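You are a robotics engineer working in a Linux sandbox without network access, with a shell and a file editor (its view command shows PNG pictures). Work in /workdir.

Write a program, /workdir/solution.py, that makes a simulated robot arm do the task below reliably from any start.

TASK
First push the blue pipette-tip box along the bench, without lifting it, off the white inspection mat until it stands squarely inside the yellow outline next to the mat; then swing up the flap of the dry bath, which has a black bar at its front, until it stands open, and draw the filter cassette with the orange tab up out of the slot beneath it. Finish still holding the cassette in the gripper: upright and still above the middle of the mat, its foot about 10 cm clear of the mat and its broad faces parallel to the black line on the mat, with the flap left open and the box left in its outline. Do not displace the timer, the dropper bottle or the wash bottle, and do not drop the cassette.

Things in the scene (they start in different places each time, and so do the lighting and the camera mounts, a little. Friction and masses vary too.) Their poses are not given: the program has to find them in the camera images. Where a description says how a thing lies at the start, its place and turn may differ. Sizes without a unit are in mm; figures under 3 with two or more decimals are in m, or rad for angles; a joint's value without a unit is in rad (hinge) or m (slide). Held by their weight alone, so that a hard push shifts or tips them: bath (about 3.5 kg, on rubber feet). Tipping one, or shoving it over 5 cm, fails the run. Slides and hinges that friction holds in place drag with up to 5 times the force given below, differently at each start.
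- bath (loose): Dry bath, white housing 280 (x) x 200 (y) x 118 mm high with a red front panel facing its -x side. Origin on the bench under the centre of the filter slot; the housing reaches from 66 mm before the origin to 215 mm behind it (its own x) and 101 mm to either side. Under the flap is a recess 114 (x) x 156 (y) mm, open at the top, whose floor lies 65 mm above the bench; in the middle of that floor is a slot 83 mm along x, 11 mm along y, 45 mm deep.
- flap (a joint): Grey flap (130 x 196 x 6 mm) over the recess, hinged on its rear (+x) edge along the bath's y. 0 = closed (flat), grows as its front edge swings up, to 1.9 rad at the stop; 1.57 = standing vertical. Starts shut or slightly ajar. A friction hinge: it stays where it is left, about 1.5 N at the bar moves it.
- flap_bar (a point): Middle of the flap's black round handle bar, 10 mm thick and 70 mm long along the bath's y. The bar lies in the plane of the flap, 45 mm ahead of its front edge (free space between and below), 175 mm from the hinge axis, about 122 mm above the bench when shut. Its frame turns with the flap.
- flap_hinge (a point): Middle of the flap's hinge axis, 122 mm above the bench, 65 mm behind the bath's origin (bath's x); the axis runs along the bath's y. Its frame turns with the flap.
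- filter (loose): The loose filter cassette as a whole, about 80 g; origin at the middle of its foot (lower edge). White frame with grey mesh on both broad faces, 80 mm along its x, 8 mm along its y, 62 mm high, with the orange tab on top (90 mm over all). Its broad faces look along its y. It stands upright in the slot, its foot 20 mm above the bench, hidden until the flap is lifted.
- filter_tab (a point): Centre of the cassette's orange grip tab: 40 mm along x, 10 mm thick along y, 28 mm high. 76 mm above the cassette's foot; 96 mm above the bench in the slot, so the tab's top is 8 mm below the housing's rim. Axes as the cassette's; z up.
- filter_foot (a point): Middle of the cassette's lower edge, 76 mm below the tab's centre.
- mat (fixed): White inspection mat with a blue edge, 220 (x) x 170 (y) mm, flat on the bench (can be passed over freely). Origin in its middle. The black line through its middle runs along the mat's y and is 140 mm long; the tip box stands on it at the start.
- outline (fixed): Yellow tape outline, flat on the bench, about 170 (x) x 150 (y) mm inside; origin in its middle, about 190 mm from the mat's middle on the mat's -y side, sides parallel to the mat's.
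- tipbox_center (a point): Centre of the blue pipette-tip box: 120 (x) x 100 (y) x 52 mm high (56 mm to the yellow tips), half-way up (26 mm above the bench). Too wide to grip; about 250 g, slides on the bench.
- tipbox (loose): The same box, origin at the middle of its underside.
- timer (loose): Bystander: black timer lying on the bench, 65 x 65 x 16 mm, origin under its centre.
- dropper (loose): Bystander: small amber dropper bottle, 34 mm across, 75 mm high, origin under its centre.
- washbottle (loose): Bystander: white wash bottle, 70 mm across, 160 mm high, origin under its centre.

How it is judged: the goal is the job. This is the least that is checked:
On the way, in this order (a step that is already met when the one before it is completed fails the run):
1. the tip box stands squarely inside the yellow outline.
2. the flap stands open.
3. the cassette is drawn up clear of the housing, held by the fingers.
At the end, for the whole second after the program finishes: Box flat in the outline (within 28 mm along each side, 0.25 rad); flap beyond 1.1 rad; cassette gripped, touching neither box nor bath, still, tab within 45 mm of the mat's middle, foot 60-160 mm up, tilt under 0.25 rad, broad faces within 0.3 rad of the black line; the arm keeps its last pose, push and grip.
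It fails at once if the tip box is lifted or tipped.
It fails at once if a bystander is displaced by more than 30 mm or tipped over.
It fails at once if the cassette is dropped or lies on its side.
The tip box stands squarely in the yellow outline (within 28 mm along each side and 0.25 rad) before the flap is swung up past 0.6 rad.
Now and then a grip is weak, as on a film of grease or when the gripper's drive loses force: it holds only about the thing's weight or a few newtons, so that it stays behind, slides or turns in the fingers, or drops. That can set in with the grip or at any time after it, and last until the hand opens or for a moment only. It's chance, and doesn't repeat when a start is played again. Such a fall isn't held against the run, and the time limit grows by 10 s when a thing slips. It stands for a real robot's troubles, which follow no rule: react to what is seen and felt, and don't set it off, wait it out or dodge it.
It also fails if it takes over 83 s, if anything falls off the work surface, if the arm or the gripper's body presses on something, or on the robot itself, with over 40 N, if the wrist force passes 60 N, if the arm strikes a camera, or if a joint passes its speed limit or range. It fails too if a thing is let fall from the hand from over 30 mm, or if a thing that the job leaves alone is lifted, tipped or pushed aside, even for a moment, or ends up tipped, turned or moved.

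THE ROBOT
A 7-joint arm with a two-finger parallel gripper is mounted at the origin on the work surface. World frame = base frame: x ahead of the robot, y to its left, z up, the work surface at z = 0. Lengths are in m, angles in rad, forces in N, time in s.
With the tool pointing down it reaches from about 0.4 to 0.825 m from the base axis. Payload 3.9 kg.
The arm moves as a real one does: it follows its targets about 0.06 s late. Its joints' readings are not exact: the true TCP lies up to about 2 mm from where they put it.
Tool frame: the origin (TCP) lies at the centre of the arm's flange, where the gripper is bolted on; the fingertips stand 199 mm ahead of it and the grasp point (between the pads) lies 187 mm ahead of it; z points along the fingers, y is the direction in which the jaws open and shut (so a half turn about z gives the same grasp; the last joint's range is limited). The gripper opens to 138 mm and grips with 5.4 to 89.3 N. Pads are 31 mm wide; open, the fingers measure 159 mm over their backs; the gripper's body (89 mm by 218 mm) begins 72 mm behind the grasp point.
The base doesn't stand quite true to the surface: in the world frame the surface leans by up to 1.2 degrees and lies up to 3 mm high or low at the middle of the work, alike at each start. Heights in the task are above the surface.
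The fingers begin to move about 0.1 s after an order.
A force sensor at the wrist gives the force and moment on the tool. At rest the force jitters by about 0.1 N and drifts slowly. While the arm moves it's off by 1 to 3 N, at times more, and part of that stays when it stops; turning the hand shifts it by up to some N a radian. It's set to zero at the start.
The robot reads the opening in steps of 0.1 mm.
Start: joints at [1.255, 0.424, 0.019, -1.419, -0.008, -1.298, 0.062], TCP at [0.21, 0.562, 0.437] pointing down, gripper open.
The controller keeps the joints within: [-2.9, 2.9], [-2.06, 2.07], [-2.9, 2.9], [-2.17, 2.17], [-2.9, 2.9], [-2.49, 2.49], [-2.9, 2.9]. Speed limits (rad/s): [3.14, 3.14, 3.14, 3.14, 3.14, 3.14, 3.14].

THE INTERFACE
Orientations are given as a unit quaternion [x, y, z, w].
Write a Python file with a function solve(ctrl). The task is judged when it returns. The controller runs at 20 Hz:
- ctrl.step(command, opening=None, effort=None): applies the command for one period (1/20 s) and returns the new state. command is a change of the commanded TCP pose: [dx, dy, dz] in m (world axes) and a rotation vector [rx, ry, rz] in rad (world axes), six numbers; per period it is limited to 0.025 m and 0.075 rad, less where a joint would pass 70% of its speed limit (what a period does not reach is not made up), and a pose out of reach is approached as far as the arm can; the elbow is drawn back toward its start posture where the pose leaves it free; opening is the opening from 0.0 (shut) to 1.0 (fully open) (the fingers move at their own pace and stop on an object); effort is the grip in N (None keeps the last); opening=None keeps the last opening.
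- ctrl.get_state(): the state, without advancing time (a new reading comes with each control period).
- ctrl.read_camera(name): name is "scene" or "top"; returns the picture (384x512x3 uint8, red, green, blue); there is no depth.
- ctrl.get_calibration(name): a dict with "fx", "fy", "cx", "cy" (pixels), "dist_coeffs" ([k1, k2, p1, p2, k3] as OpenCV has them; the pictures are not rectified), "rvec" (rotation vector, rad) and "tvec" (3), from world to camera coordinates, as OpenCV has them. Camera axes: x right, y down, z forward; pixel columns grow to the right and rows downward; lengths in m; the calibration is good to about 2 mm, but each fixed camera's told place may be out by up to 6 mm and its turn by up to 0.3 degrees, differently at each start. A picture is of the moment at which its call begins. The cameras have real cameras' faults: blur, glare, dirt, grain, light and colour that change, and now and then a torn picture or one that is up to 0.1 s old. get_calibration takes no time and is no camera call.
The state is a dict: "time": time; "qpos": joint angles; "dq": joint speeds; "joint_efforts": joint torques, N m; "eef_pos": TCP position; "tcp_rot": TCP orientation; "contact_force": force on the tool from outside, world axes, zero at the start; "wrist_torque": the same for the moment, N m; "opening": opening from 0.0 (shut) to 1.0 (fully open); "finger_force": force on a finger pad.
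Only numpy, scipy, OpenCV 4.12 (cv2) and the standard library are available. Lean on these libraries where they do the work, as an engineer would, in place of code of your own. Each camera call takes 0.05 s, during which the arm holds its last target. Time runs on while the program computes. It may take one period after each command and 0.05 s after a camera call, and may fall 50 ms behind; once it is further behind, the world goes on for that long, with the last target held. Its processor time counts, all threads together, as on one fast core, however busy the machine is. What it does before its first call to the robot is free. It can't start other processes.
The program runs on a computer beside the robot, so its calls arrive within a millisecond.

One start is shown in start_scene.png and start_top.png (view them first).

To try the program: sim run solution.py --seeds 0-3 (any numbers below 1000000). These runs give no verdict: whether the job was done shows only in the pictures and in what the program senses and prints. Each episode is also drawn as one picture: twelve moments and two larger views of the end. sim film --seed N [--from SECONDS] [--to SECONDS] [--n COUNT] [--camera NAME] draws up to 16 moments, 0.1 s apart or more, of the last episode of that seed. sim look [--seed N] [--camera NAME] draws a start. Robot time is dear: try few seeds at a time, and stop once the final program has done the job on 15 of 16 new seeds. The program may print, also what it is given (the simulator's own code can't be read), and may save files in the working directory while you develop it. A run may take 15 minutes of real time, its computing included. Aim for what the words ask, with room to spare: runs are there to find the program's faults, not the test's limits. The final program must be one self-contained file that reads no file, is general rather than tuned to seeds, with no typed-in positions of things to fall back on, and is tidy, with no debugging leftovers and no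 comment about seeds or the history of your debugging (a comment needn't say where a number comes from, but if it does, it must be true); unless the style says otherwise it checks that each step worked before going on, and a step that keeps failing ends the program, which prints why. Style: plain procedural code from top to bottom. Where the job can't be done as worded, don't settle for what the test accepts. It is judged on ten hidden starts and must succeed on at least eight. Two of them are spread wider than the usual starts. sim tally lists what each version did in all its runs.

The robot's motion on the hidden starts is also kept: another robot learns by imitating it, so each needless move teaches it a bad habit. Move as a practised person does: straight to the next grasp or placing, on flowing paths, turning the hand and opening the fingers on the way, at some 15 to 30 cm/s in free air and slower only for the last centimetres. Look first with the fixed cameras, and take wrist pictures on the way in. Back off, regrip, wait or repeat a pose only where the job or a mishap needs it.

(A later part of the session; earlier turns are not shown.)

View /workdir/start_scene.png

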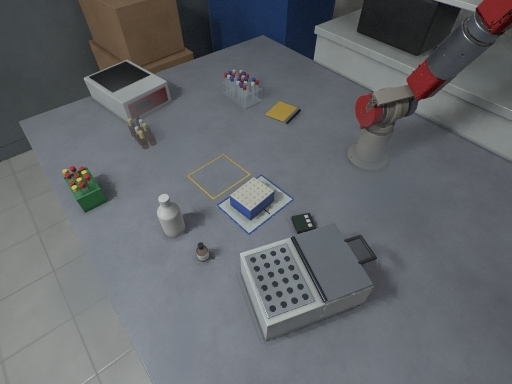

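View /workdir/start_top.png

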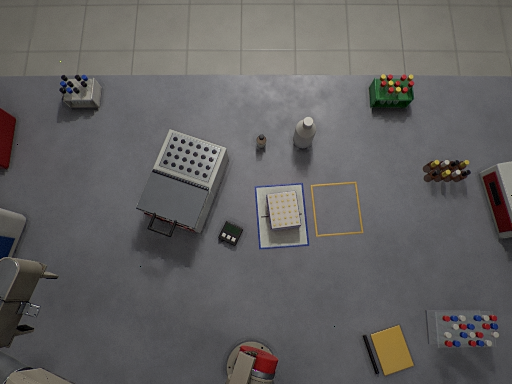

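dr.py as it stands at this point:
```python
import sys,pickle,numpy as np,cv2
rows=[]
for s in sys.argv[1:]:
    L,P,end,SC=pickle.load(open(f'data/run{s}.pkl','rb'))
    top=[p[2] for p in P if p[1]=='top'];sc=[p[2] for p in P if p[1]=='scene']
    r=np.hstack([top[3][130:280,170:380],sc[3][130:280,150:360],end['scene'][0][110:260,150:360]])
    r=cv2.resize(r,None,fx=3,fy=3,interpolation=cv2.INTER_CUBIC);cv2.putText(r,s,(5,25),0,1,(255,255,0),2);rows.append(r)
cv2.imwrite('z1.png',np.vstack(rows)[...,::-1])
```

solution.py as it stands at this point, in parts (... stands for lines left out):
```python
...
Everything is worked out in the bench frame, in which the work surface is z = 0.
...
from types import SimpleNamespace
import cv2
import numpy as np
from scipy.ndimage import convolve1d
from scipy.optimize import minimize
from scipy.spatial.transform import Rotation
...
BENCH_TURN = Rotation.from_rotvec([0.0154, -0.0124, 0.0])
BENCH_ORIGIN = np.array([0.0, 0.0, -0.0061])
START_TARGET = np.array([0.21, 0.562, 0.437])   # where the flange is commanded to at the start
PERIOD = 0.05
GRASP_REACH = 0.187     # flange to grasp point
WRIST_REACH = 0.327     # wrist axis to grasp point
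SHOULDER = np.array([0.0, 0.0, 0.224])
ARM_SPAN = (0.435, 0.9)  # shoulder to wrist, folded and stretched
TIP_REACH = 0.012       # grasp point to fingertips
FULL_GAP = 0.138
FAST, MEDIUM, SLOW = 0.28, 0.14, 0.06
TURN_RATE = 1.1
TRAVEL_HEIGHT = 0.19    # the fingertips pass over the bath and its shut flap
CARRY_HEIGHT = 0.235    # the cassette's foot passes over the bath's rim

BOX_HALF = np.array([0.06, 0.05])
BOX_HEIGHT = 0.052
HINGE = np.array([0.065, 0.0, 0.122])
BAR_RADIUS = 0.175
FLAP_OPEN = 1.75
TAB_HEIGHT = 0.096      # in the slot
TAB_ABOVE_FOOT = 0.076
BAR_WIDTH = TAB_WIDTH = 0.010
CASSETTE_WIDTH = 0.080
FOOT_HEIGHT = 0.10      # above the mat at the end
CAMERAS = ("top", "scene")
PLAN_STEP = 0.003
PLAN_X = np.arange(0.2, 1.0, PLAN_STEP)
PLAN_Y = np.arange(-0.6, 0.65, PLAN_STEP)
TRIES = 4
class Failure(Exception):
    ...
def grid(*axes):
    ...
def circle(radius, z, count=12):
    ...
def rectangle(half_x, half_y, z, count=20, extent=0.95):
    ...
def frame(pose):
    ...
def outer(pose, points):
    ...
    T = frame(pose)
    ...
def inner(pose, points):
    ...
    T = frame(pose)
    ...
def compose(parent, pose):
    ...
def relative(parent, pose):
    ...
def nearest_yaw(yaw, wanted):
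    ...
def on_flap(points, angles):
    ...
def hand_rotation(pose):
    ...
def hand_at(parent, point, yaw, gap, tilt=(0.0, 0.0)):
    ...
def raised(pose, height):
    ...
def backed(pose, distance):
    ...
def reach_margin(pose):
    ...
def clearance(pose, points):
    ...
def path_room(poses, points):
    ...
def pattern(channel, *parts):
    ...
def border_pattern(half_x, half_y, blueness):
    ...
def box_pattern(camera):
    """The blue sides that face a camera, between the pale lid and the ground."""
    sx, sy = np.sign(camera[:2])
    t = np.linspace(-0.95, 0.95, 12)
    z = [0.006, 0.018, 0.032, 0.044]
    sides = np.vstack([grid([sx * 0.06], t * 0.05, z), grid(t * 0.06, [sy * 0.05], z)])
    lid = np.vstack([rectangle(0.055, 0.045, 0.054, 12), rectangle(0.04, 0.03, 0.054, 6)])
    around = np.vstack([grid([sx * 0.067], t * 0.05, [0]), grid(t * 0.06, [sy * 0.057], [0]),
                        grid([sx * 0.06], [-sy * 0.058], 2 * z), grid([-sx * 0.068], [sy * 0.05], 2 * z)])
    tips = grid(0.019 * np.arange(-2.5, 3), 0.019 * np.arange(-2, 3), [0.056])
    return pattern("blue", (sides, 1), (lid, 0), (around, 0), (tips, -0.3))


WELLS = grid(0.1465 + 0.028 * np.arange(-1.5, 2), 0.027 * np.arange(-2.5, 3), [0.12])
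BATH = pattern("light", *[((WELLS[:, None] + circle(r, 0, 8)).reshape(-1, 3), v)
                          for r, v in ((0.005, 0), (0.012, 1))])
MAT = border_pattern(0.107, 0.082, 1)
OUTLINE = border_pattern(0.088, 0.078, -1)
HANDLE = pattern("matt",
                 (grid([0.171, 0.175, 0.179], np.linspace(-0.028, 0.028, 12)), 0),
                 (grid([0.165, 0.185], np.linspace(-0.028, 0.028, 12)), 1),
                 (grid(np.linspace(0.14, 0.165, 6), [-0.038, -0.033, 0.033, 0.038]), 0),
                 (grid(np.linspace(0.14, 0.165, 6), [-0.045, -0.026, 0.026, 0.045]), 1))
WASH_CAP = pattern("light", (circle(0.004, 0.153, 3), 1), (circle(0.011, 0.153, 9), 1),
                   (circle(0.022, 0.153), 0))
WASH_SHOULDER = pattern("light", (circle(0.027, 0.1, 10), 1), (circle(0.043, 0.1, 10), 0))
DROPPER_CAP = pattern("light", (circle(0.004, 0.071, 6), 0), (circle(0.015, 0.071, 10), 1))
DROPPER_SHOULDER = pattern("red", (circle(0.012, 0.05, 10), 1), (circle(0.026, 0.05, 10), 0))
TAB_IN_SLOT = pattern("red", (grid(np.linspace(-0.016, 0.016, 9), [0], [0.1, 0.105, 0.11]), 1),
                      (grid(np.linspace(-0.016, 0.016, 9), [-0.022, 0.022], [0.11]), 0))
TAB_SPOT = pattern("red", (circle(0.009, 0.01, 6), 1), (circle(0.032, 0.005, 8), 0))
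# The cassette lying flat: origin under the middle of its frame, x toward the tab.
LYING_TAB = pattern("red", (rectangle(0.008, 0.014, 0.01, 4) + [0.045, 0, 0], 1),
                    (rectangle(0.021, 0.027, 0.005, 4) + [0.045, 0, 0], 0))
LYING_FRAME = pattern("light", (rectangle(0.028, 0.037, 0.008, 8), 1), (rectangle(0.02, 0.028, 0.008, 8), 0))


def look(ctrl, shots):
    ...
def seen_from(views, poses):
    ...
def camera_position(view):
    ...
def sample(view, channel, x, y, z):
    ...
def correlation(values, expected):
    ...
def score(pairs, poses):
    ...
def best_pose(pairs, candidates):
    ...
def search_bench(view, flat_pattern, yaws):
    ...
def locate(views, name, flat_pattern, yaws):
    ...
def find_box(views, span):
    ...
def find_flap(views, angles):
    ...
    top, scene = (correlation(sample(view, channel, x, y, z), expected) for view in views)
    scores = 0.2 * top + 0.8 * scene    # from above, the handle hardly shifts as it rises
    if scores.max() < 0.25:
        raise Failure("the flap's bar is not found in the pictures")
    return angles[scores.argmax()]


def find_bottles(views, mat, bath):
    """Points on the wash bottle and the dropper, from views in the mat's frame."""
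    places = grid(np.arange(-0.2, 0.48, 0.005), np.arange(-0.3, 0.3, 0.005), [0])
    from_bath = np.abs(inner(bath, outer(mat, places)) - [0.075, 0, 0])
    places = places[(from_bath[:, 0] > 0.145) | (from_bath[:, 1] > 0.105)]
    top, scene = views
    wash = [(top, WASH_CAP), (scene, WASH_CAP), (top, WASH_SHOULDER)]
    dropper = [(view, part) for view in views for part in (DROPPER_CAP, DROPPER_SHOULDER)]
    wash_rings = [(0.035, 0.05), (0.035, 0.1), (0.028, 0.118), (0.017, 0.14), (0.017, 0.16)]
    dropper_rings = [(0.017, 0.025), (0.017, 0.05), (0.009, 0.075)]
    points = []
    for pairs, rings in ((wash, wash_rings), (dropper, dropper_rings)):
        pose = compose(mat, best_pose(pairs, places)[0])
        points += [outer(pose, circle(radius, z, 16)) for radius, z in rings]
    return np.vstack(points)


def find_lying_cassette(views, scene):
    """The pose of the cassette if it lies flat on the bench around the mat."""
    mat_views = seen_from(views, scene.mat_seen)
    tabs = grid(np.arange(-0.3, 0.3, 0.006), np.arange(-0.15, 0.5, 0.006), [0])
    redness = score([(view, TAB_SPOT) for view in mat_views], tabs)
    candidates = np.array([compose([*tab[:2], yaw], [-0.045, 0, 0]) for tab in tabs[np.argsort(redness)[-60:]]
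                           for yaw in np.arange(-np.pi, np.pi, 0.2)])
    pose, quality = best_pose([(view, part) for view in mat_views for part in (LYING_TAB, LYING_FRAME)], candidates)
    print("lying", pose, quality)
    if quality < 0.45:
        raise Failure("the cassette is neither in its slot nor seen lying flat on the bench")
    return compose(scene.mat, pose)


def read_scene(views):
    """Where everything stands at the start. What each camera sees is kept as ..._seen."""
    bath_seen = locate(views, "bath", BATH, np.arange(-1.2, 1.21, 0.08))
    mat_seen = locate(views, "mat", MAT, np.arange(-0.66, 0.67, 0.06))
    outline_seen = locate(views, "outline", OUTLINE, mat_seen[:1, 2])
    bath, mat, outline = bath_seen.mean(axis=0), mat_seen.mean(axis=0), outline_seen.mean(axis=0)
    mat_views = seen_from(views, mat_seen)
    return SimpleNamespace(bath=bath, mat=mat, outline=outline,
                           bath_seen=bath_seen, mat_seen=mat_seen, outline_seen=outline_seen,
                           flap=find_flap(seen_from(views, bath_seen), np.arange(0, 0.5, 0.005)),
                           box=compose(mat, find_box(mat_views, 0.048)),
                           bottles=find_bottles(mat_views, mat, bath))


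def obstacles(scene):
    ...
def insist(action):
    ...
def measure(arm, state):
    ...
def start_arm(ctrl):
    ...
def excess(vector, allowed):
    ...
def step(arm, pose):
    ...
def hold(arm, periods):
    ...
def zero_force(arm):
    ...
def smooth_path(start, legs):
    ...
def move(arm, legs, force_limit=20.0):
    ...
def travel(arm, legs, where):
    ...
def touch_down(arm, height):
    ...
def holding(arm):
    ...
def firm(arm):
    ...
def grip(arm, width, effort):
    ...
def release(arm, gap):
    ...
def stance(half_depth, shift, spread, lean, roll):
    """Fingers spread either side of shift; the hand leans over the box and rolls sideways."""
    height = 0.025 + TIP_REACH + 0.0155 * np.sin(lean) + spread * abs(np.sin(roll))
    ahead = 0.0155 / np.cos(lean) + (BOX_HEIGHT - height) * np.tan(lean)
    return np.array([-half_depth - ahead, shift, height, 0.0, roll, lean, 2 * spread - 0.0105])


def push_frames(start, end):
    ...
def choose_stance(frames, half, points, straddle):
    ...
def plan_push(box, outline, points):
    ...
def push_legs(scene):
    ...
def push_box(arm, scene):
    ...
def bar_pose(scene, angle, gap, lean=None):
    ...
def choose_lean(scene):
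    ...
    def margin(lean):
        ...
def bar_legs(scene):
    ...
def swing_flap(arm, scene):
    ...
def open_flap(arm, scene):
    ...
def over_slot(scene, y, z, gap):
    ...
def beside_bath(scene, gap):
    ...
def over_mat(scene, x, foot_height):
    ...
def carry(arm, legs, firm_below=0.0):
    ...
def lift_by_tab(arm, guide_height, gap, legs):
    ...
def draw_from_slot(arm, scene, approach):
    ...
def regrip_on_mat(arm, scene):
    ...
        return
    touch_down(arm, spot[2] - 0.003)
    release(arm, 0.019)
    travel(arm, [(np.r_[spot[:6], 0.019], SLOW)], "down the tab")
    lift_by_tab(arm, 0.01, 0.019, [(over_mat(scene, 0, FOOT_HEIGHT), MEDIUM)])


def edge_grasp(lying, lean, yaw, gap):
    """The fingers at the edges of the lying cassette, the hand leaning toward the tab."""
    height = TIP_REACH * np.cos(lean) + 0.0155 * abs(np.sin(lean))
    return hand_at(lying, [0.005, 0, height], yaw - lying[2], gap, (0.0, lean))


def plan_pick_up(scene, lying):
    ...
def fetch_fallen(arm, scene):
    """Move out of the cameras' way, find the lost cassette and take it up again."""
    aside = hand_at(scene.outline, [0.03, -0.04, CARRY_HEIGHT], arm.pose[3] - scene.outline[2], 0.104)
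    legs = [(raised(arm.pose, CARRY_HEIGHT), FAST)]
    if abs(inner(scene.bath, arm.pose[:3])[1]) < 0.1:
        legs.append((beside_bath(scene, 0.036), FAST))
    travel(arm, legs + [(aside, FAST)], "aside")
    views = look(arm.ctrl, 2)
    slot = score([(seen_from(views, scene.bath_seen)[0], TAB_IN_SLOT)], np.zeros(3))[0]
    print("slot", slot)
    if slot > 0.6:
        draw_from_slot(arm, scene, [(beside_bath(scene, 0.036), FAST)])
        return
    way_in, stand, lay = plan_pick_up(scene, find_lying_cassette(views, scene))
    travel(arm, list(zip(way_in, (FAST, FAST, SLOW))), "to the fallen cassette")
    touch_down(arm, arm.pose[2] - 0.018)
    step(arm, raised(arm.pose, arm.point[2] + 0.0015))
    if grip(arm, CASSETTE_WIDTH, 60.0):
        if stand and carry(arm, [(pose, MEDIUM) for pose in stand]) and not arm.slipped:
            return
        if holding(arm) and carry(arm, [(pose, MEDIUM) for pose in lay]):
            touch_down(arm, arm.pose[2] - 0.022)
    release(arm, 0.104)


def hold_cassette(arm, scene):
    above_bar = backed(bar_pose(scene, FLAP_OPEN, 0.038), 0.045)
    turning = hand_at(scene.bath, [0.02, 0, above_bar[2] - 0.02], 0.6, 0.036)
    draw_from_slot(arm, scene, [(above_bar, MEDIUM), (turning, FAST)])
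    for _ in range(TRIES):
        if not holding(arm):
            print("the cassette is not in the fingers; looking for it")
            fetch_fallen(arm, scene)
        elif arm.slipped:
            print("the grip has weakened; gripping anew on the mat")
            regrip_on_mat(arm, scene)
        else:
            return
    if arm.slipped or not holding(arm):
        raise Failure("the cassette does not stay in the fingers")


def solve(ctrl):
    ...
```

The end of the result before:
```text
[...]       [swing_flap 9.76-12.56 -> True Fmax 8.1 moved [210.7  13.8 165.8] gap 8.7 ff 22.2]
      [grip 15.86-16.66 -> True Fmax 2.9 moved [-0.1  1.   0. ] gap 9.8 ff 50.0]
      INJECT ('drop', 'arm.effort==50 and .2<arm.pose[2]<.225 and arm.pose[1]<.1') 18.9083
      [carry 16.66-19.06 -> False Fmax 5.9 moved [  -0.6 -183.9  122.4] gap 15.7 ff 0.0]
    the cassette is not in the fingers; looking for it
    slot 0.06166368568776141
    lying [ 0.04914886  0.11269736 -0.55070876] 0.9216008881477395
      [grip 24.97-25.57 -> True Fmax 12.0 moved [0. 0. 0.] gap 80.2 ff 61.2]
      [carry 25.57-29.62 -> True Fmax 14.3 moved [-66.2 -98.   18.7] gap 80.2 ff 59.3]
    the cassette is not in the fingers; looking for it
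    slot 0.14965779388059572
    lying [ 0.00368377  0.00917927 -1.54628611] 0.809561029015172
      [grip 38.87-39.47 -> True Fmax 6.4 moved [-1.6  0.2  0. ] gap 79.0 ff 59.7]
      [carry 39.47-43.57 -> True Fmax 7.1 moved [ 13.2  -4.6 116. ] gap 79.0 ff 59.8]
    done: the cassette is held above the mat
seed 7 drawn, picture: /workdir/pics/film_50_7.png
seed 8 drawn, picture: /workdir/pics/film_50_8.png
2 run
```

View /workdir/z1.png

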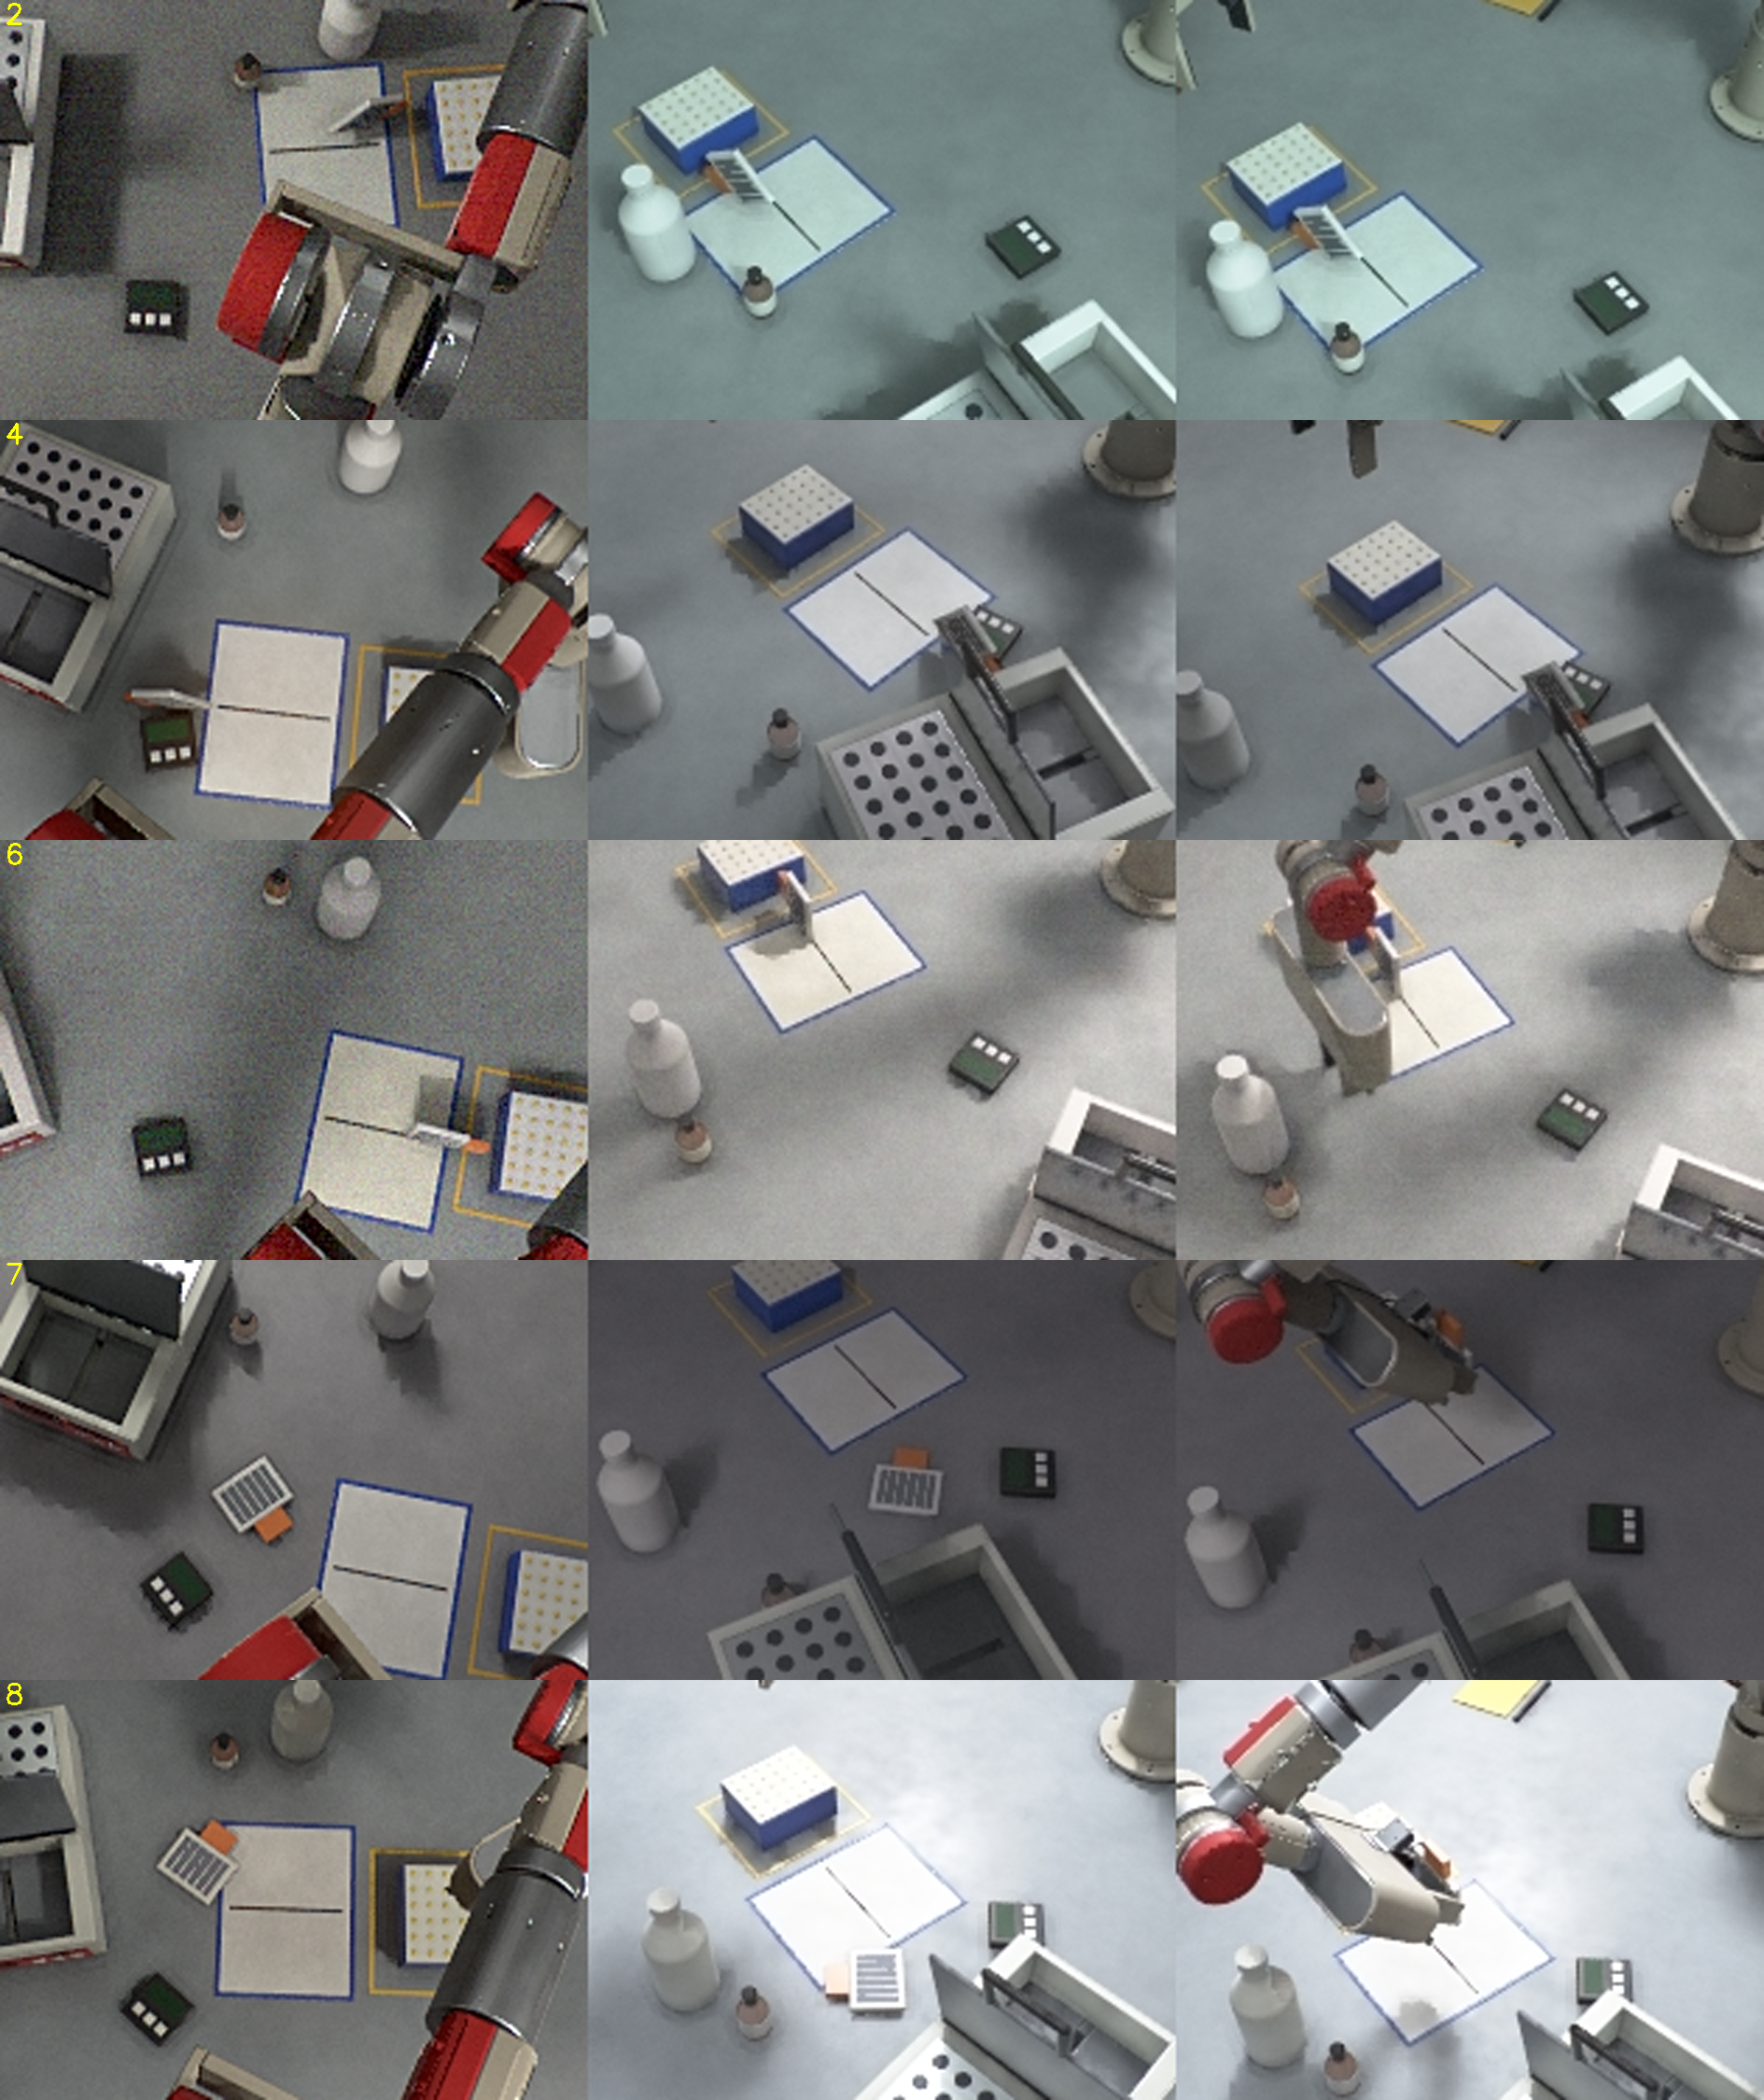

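```bash
cd /workdir; python3 - <<'E'
s=open('solution.py').read()
a=s.index('TAB_SPOT =');b=s.index('def look(')
s=s[:a]+'''

def resting(name, roll, flat=False):
    """A way for the fallen cassette to rest: rolled over toward x, flat or on an edge. The origin
    is on the bench under the middle of its frame; the jaws take it along y."""
    turn = Rotation.from_euler("zy", [np.pi / 2 if flat else 0, roll])
    corners = np.vstack([grid([-0.04, 0.04], [-0.004, 0.004], [-0.031, 0.031]), grid([-0.02, 0.02], [0], [0.059])])
    centre = np.array([0, 0, -turn.apply(corners)[:, 2].min()])

    def ring(half_width, half_height, height, count, normal=0.0):
        return turn.apply(rectangle(half_width, half_height, normal, count)[:, [0, 2, 1]] + [0, 0, height]) + centre

    tab, rim = ring(0.014, 0.008, 0.045, 4), ring(0.037, 0.028, 0, 8)
    if flat:
        off_tab, off_rim = ring(0.027, 0.021, 0.045, 4), ring(0.028, 0.02, 0, 8)
    else:
        rim = ring(0.04, 0.031, 0, 10)
        rim = rim[(rim[:, 2] > centre[2] + 0.5 * (rim[:, 2].max() - centre[2]) * (roll < 2))
                  & (np.linalg.norm(rim - tab.mean(axis=0), axis=1) > 0.025)]
        off_tab, off_rim = (np.vstack([p + [0, d, 0], p - [0, d, 0]]) for p, d in ((tab, 0.02), (rim, 0.011)))
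    return SimpleNamespace(name=name, roll=roll, flat=flat, centre=centre, tab=tab.mean(axis=0),
                           patterns=[pattern("red", (tab, 1), (off_tab, 0)), pattern("light", (rim, 1), (off_rim, 0))])


RESTS = [resting("flat", np.pi / 2, flat=True), resting("on its foot", 0.0),
         resting("on its side", np.pi / 2), resting("on its tab's corner", 2.19)]


'''+s[b:]
a=s.index('def find_lying_cassette');b=s.index('def read_scene')
s=s[:a]+'''def find_fallen(views, scene):
    """The pose of the cassette on the bench around the mat, and how it rests there."""
    views = seen_from(views, scene.mat_seen)
    places = grid(np.arange(-0.3, 0.3, 0.006), np.arange(-0.2, 0.5, 0.006), [0])
    found = []
    for rest in RESTS:
        spot = pattern("red", (circle(0.004, rest.tab[2], 4), 1), (circle(0.032, rest.tab[2], 8), 0))
        tabs = places[np.argsort(score([(view, spot) for view in views], places))[-60:]]
        yaws = np.arange(-np.pi, np.pi, 0.15)
        shifts = np.c_[-rest.tab[0] * np.cos(yaws), -rest.tab[0] * np.sin(yaws), yaws]
        pairs = [(view, part) for view in views for part in rest.patterns]
        found.append((*best_pose(pairs, (tabs[:, None] + shifts).reshape(-1, 3)), rest))
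        print(rest.name, np.round(found[-1][0], 3), round(found[-1][1], 2), [round(float(score([p], found[-1][0])[0]), 2) for p in pairs])
    pose, quality, rest = max(found, key=lambda item: item[1])
    if quality < 0.6:
        raise Failure("the cassette is neither in its slot nor seen resting on the bench")
    return compose(scene.mat, pose), rest


'''+s[b:]
open('solution.py','w').write(s)
E
cat > t6.py <<'E'
import sys,pickle,numpy as np,cv2,solution as S
from types import SimpleNamespace as N
for s in sys.argv[1:]:
  L,P,end,SC=pickle.load(open(f'data/run{s}.pkl','rb'))
  I={n:[p[2] for p in P if p[1]==n] for n in S.CAMERAS}
  for k in range(3,min(len(I['top']),6),2):
    class C:
        i=0
        def get_calibration(s,n):return end[n][1]
        def read_camera(s,n):s.i+=1;return I[n][k+s.i%2]
    print('--',s,k)
    try:S.find_fallen(S.look(C(),2),N(**SC[0]))
    except S.Failure as e:print(e)
E
mkdir -p keep; cp data/run{2,3,4,6,7,8}.pkl keep/; python3 t6.py 2 3 4 6 7 8
```

```text
-- 2 3
flat [ 0.029 -0.11  -3.124] 0.5 [0.67, 0.62, 0.52, 0.2]
on its foot [ 0.059 -0.045  1.117] 0.46 [0.43, 0.36, 0.83, 0.21]
on its side [ 0.028 -0.054 -1.319] 0.53 [0.82, 0.45, 0.38, 0.46]
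on its tab's corner [ 0.029 -0.048 -1.28 ] 0.71 [0.73, 0.55, 0.87, 0.69]
-- 3 3
flat [ 0.067 -0.019 -1.675] 0.96 [0.99, 0.94, 0.97, 0.93]
on its foot [ 0.043 -0.063 -3.138] 0.59 [0.94, 0.51, 0.5, 0.4]
on its side [-1.000e-03  2.460e-01 -1.486e+00] 0.63 [0.84, 0.79, 0.16, 0.72]
on its tab's corner [ 0.025 -0.062  0.152] 0.52 [0.91, 0.3, 0.71, 0.18]
-- 4 3
flat [ 0.046 -0.109 -0.08 ] 0.49 [0.52, 0.61, 0.63, 0.19]
on its foot [0.012 0.37  1.534] 0.44 [0.87, 0.64, 0.27, -0.04]
on its side [-0.007  0.125  1.573] 0.71 [0.9, 0.94, 0.8, 0.22]
on its tab's corner [-0.007  0.121  1.606] 0.62 [0.91, 0.83, 0.42, 0.33]
-- 4 5
flat [-0.029 -0.109 -3.095] 0.5 [0.57, 0.53, 0.67, 0.21]
on its foot [0.012 0.372 1.511] 0.44 [0.9, 0.62, 0.27, -0.05]
on its side [-0.006  0.125  1.575] 0.71 [0.89, 0.94, 0.8, 0.21]
on its tab's corner [-0.007  0.121  1.6  ] 0.62 [0.9, 0.86, 0.4, 0.33]
-- 6 3
flat [-0.069 -0.157  1.38 ] 0.47 [0.59, 0.32, 0.61, 0.37]
on its foot [-0.13   0.434  1.749] 0.49 [0.89, 0.46, 0.41, 0.19]
on its side [ 0.    -0.064 -1.597] 0.79 [0.92, 0.71, 0.82, 0.71]
on its tab's corner [ 0.002 -0.064 -1.624] 0.52 [0.59, 0.59, 0.57, 0.32]
-- 6 5
flat [-0.112 -0.108 -0.165] 0.51 [0.66, 0.35, 0.73, 0.31]
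on its foot [0.072 0.501 0.78 ] 0.59 [0.82, 0.48, 0.63, 0.42]
on its side [ 1.000e-03 -6.600e-02 -1.611e+00] 0.78 [0.96, 0.68, 0.83, 0.65]
on its tab's corner [ 0.002 -0.064 -1.598] 0.53 [0.6, 0.56, 0.57, 0.38]
-- 7 3
flat [ 0.067  0.182 -2.344] 0.97 [1.0, 0.94, 0.97, 0.96]
on its foot [0.233 0.4   1.373] 0.73 [0.63, 0.83, 0.62, 0.83]
on its side [0.079 0.369 1.325] 0.54 [0.82, 0.19, 0.36, 0.78]
on its tab's corner [-0.1   -0.13   0.725] 0.5 [0.74, 0.23, 0.82, 0.2]
-- 7 5
flat [-0.003  0.011 -1.566] 0.96 [1.0, 0.94, 0.97, 0.93]
on its foot [0.09  0.423 1.374] 0.57 [0.93, 0.48, 0.31, 0.57]
on its side [0.079 0.369 1.323] 0.54 [0.83, 0.21, 0.36, 0.77]
on its tab's corner [-0.103 -0.126  0.616] 0.52 [0.82, 0.32, 0.74, 0.2]
-- 8 3
flat [ 0.049  0.112 -0.585] 0.89 [0.99, 0.94, 0.76, 0.88]
on its foot [-0.024  0.425  0.196] 0.45 [0.41, 0.42, 0.64, 0.33]
on its side [0.166 0.388 1.766] 0.6 [0.84, 0.71, 0.44, 0.42]
on its tab's corner [0.072 0.056 1.189] 0.51 [0.97, 0.2, 0.82, 0.03]
-- 8 5
flat [ 0.003  0.008 -1.554] 0.82 [1.0, 0.95, 0.45, 0.88]
on its foot [-0.022  0.425  0.196] 0.45 [0.43, 0.41, 0.61, 0.34]
on its side [0.166 0.388 1.768] 0.6 [0.81, 0.71, 0.44, 0.43]
on its tab's corner [-0.122  0.194 -2.087] 0.53 [0.77, 0.43, 0.68, 0.24]
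```

```bash
cd /workdir; python3 - <<'E'
s=open('solution.py').read()
s=s.replace('''    places = grid(np.arange(-0.2, 0.48, 0.005), np.arange(-0.3, 0.3, 0.005), [0])
    from_bath = np.abs(inner(bath, outer(mat, places)) - [0.075, 0, 0])
    places = places[(from_bath[:, 0] > 0.145) | (from_bath[:, 1] > 0.105)]
''','''    places = free_places(mat, bath, np.arange(-0.2, 0.48, 0.005), np.arange(-0.3, 0.3, 0.005))
''')
s=s.replace('''def find_bottles(''','''def free_places(mat, bath, xs, ys):
    """A grid of poses in the mat's frame, without those where the bath stands."""
    places = grid(xs, ys, [0])
    from_bath = np.abs(inner(bath, outer(mat, places)) - [0.075, 0, 0])
    return places[(from_bath[:, 0] > 0.155) | (from_bath[:, 1] > 0.11)]


def find_bottles(''')
s=s.replace("places = grid(np.arange(-0.3, 0.3, 0.006), np.arange(-0.2, 0.5, 0.006), [0])","places = free_places(scene.mat, scene.bath, np.arange(-0.3, 0.3, 0.006), np.arange(-0.2, 0.45, 0.006))")
s=s.replace('''        print(rest.name, np.round(found[-1][0], 3), round(found[-1][1], 2), [round(float(score([p], found[-1][0])[0]), 2) for p in pairs])
''','').replace('''    if quality < 0.6:
        raise Failure("the cassette is neither in its slot nor seen resting on the bench")
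''','''    if quality < 0.65:
        raise Failure("the cassette is neither in its slot nor seen resting on the bench")
    print(f"the cassette rests {rest.name} (match {quality:.2f})")
''')
s=s.replace('''RESTS = [resting("flat", np.pi / 2, flat=True), resting("on its foot", 0.0),
         resting("on its side", np.pi / 2), resting("on its tab's corner", 2.19)]
''','''FLAT, ON_FOOT = resting("flat", np.pi / 2, flat=True), resting("on its foot", 0.0)
ON_SIDE, ON_CORNER = resting("on its side", np.pi / 2), resting("on its tab's corner", 2.19)
''').replace("for rest in RESTS:","for rest in (FLAT, ON_FOOT, ON_SIDE, ON_CORNER):")
a=s.index('def edge_grasp');b=s.index('def hold_cassette')
s=s[:a]+'''def holding_fallen(rest, lean, sense, pose, roll, centre_height):
    """The hand that took the fallen cassette leaning toward its tab, with its own x along
    (sense 1) or against (-1) the cassette's, once that is moved to a pose, roll and height."""
    if rest is FLAT:
        point = [0.005, 0, TIP_REACH * np.cos(lean) + PAD_HALF * abs(np.sin(lean)) - rest.centre[2]]
    else:
        point = rest.tab - rest.centre if rest is ON_FOOT else [-0.008, 0, 0.008]
    point = Rotation.from_euler("y", roll - rest.roll).apply(point) + [0, 0, centre_height]
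    hand = hand_at(pose, point, 0.0 if sense > 0 else np.pi, 0.0, (0.0, lean + roll - rest.roll))
    heading = np.arctan2(hand[1], hand[0])
    hand[3] = heading + (hand[3] - heading + np.pi) % (2 * np.pi) - np.pi
    return hand


def plan_pick_up(scene, pose, rest, gap):
    """A grasp of the fallen cassette; the hand pose that holds it upright over the mat, or None
    if no grasp allows that; and the one that sets it on the mat to be grasped anew."""
    points = np.vstack([obstacles(scene), outer(scene.box, rectangle(*BOX_HALF, 0.056, 12, 1.0))])
    next_rest = ON_SIDE if rest is ON_CORNER else rest
    laid = compose(scene.mat, [0, 0.01, -np.pi / 2])
    turns = (0.0, np.pi) if rest is FLAT else (-np.pi / 2, np.pi / 2)
    options = [(rest.roll / 2 + more, turn) for more in (0, -0.15, 0.15) for turn in turns]
    for lean, turn in options + [(lean, None) for lean in (0.0, 0.4, -0.4)]:
        for sense in (1, -1):
            grasp = holding_fallen(rest, lean, sense, pose, rest.roll, rest.centre[2]) + np.eye(7)[6] * gap
            down = holding_fallen(rest, lean, sense, laid, next_rest.roll, next_rest.centre[2])
            upright = None if turn is None else holding_fallen(
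                rest, lean, sense, scene.mat + [0, 0, turn], 0.0, FOOT_HEIGHT + ON_FOOT.centre[2])
            goal = down if upright is None else upright
            path = [grasp, raised(grasp, CARRY_HEIGHT), raised(goal, CARRY_HEIGHT), goal]
            in_range = all(abs(p[3] - np.arctan2(p[1], p[0])) < 2.3 for p in (grasp, goal))
            if in_range and path_room(path, points) > 0.005:
                return grasp, upright, down
    raise Failure("the fallen cassette rests where the hand cannot grasp it")


def pick_up(arm, scene, pose, rest):
    width = CASSETTE_WIDTH if rest is FLAT else TAB_WIDTH
    gap = width + 0.03
    grasp, upright, down = plan_pick_up(scene, pose, rest, gap)
    above = raised(grasp, grasp[2] + 0.012) if rest is FLAT else grasp
    travel(arm, [(raised(grasp, CARRY_HEIGHT), FAST), (raised(grasp, grasp[2] + 0.07), FAST), (above, 0.08)],
           "to the fallen cassette")
    if rest is FLAT:
        touch_down(arm, grasp[2] - 0.006)
        step(arm, raised(arm.pose, arm.point[2] + 0.0015))

    def up_and_over(goal):
        return [(raised(arm.pose, TRAVEL_HEIGHT), MEDIUM), (raised(goal, TRAVEL_HEIGHT), 0.22), (goal, MEDIUM)]

    if grip(arm, width, 60.0):
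        if upright is not None and carry(arm, up_and_over(upright)) and not arm.slipped:
            return
        if holding(arm) and carry(arm, up_and_over(raised(down, down[2] + 0.015))):
            touch_down(arm, down[2] - 0.004)
    release(arm, gap)


def fetch_fallen(arm, scene):
    """Move out of the cameras' way, find the lost cassette and take it up again."""
    legs = [(raised(arm.pose, CARRY_HEIGHT), FAST)]
    if abs(inner(scene.bath, arm.pose[:3])[1]) < 0.1:
        legs.append((beside_bath(scene, 0.036), FAST))
    aside = hand_at(scene.outline, [0.03, -0.08, CARRY_HEIGHT], 0.0, 0.036)
    travel(arm, legs + [(aside, FAST)], "aside")
    views = look(arm.ctrl, 2)
    if score([(seen_from(views, scene.bath_seen)[0], TAB_IN_SLOT)], np.zeros(3))[0] > 0.7:
        print("the cassette has fallen back into its slot")
        draw_from_slot(arm, scene, [(beside_bath(scene, 0.036), FAST)])
    else:
        pick_up(arm, scene, *insist(lambda: find_fallen(look(arm.ctrl, 2), scene)))


'''+s[b:]
s=s.replace("FULL_GAP =","PAD_HALF = 0.0155\nFULL_GAP =").replace("0.0155 * np.sin(lean)","PAD_HALF * np.sin(lean)").replace("0.0155 / np.cos","PAD_HALF / np.cos")
s=s.replace("    views = look(arm.ctrl, 2)\n    if score([(seen_from(views, scene.bath_seen)[0], TAB_IN_SLOT)]","    top, _ = seen_from(look(arm.ctrl, 1), scene.bath_seen)\n    if score([(top, TAB_IN_SLOT)]")
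open('solution.py','w').write(s)
E
cat >> t6.py <<'E'
    else:
        sc=N(**SC[0]);sc.flap=1.75;sc.box=sc.outline
        try:
            p,r=S.find_fallen(S.look(C(),2),sc);np.set_printoptions(precision=2,suppress=True);print(*S.plan_pick_up(sc,p,r,.11 if r.flat else .04))
        except S.Failure as e:print(e)
E
python3 t6.py 2 3 4 6 7 8
```

```text
-- 2 3
the cassette rests on its tab's corner (match 0.71)
the cassette rests on its tab's corner (match 0.71)
the fallen cassette rests where the hand cannot grasp it
-- 3 3
the cassette rests flat (match 0.96)
the cassette rests flat (match 0.96)
[ 0.59 -0.09  0.02  1.44  0.78 -0.1   0.11] [ 0.54 -0.06  0.14 -0.03  0.02  0.79  0.  ] [ 0.52 -0.06  0.02  1.54  0.79 -0.02  0.  ]
-- 4 3
the cassette rests on its side (match 0.71)
the cassette rests on its side (match 0.71)
[0.43 0.06 0.05 1.54 0.   0.   0.04] None [ 0.44 -0.04  0.05 -1.6   0.    0.    0.  ]
-- 4 5
the cassette rests on its side (match 0.71)
the cassette rests on its side (match 0.71)
[0.43 0.06 0.05 1.55 0.   0.   0.04] None [ 0.44 -0.04  0.05 -1.6   0.    0.    0.  ]
-- 6 3
the cassette rests on its side (match 0.79)
the cassette rests on its side (match 0.79)
[ 0.44 -0.26  0.05 -1.79  0.77 -0.17  0.04] [ 0.45 -0.19  0.12 -1.77 -0.77  0.15  0.  ] [ 0.45 -0.18  0.05 -1.77  0.77 -0.15  0.  ]
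-- 6 5
the cassette rests on its side (match 0.78)
the cassette rests on its side (match 0.78)
[ 0.44 -0.26  0.05 -1.81  0.76 -0.18  0.04] [ 0.45 -0.19  0.12 -1.77 -0.77  0.15  0.  ] [ 0.45 -0.18  0.05 -1.77  0.77 -0.15  0.  ]
-- 7 3
the cassette rests flat (match 0.97)
the cassette rests flat (match 0.97)
[ 0.5  -0.03  0.01  0.7   0.    0.    0.11] None [ 0.42 -0.19  0.01  1.47  0.    0.    0.  ]
-- 7 5
the cassette rests flat (match 0.96)
the cassette rests flat (match 0.96)
[ 0.41 -0.19  0.02  1.48  0.78 -0.07  0.11] [ 0.43 -0.2   0.14 -0.1   0.08  0.78  0.  ] [ 0.42 -0.19  0.02  1.47  0.78 -0.08  0.  ]
-- 8 3
the cassette rests flat (match 0.89)
the cassette rests flat (match 0.89)
[ 0.57  0.01  0.01 -0.72  0.    0.    0.11] None [ 0.51 -0.08  0.01 -1.7   0.    0.    0.  ]
-- 8 5
the cassette rests flat (match 0.82)
the cassette rests flat (match 0.82)
[ 0.51 -0.09  0.02  1.45  0.78 -0.09  0.11] [ 0.52 -0.09  0.14 -0.13  0.1   0.78  0.  ] [ 0.51 -0.08  0.02  1.44  0.78 -0.1   0.  ]
```

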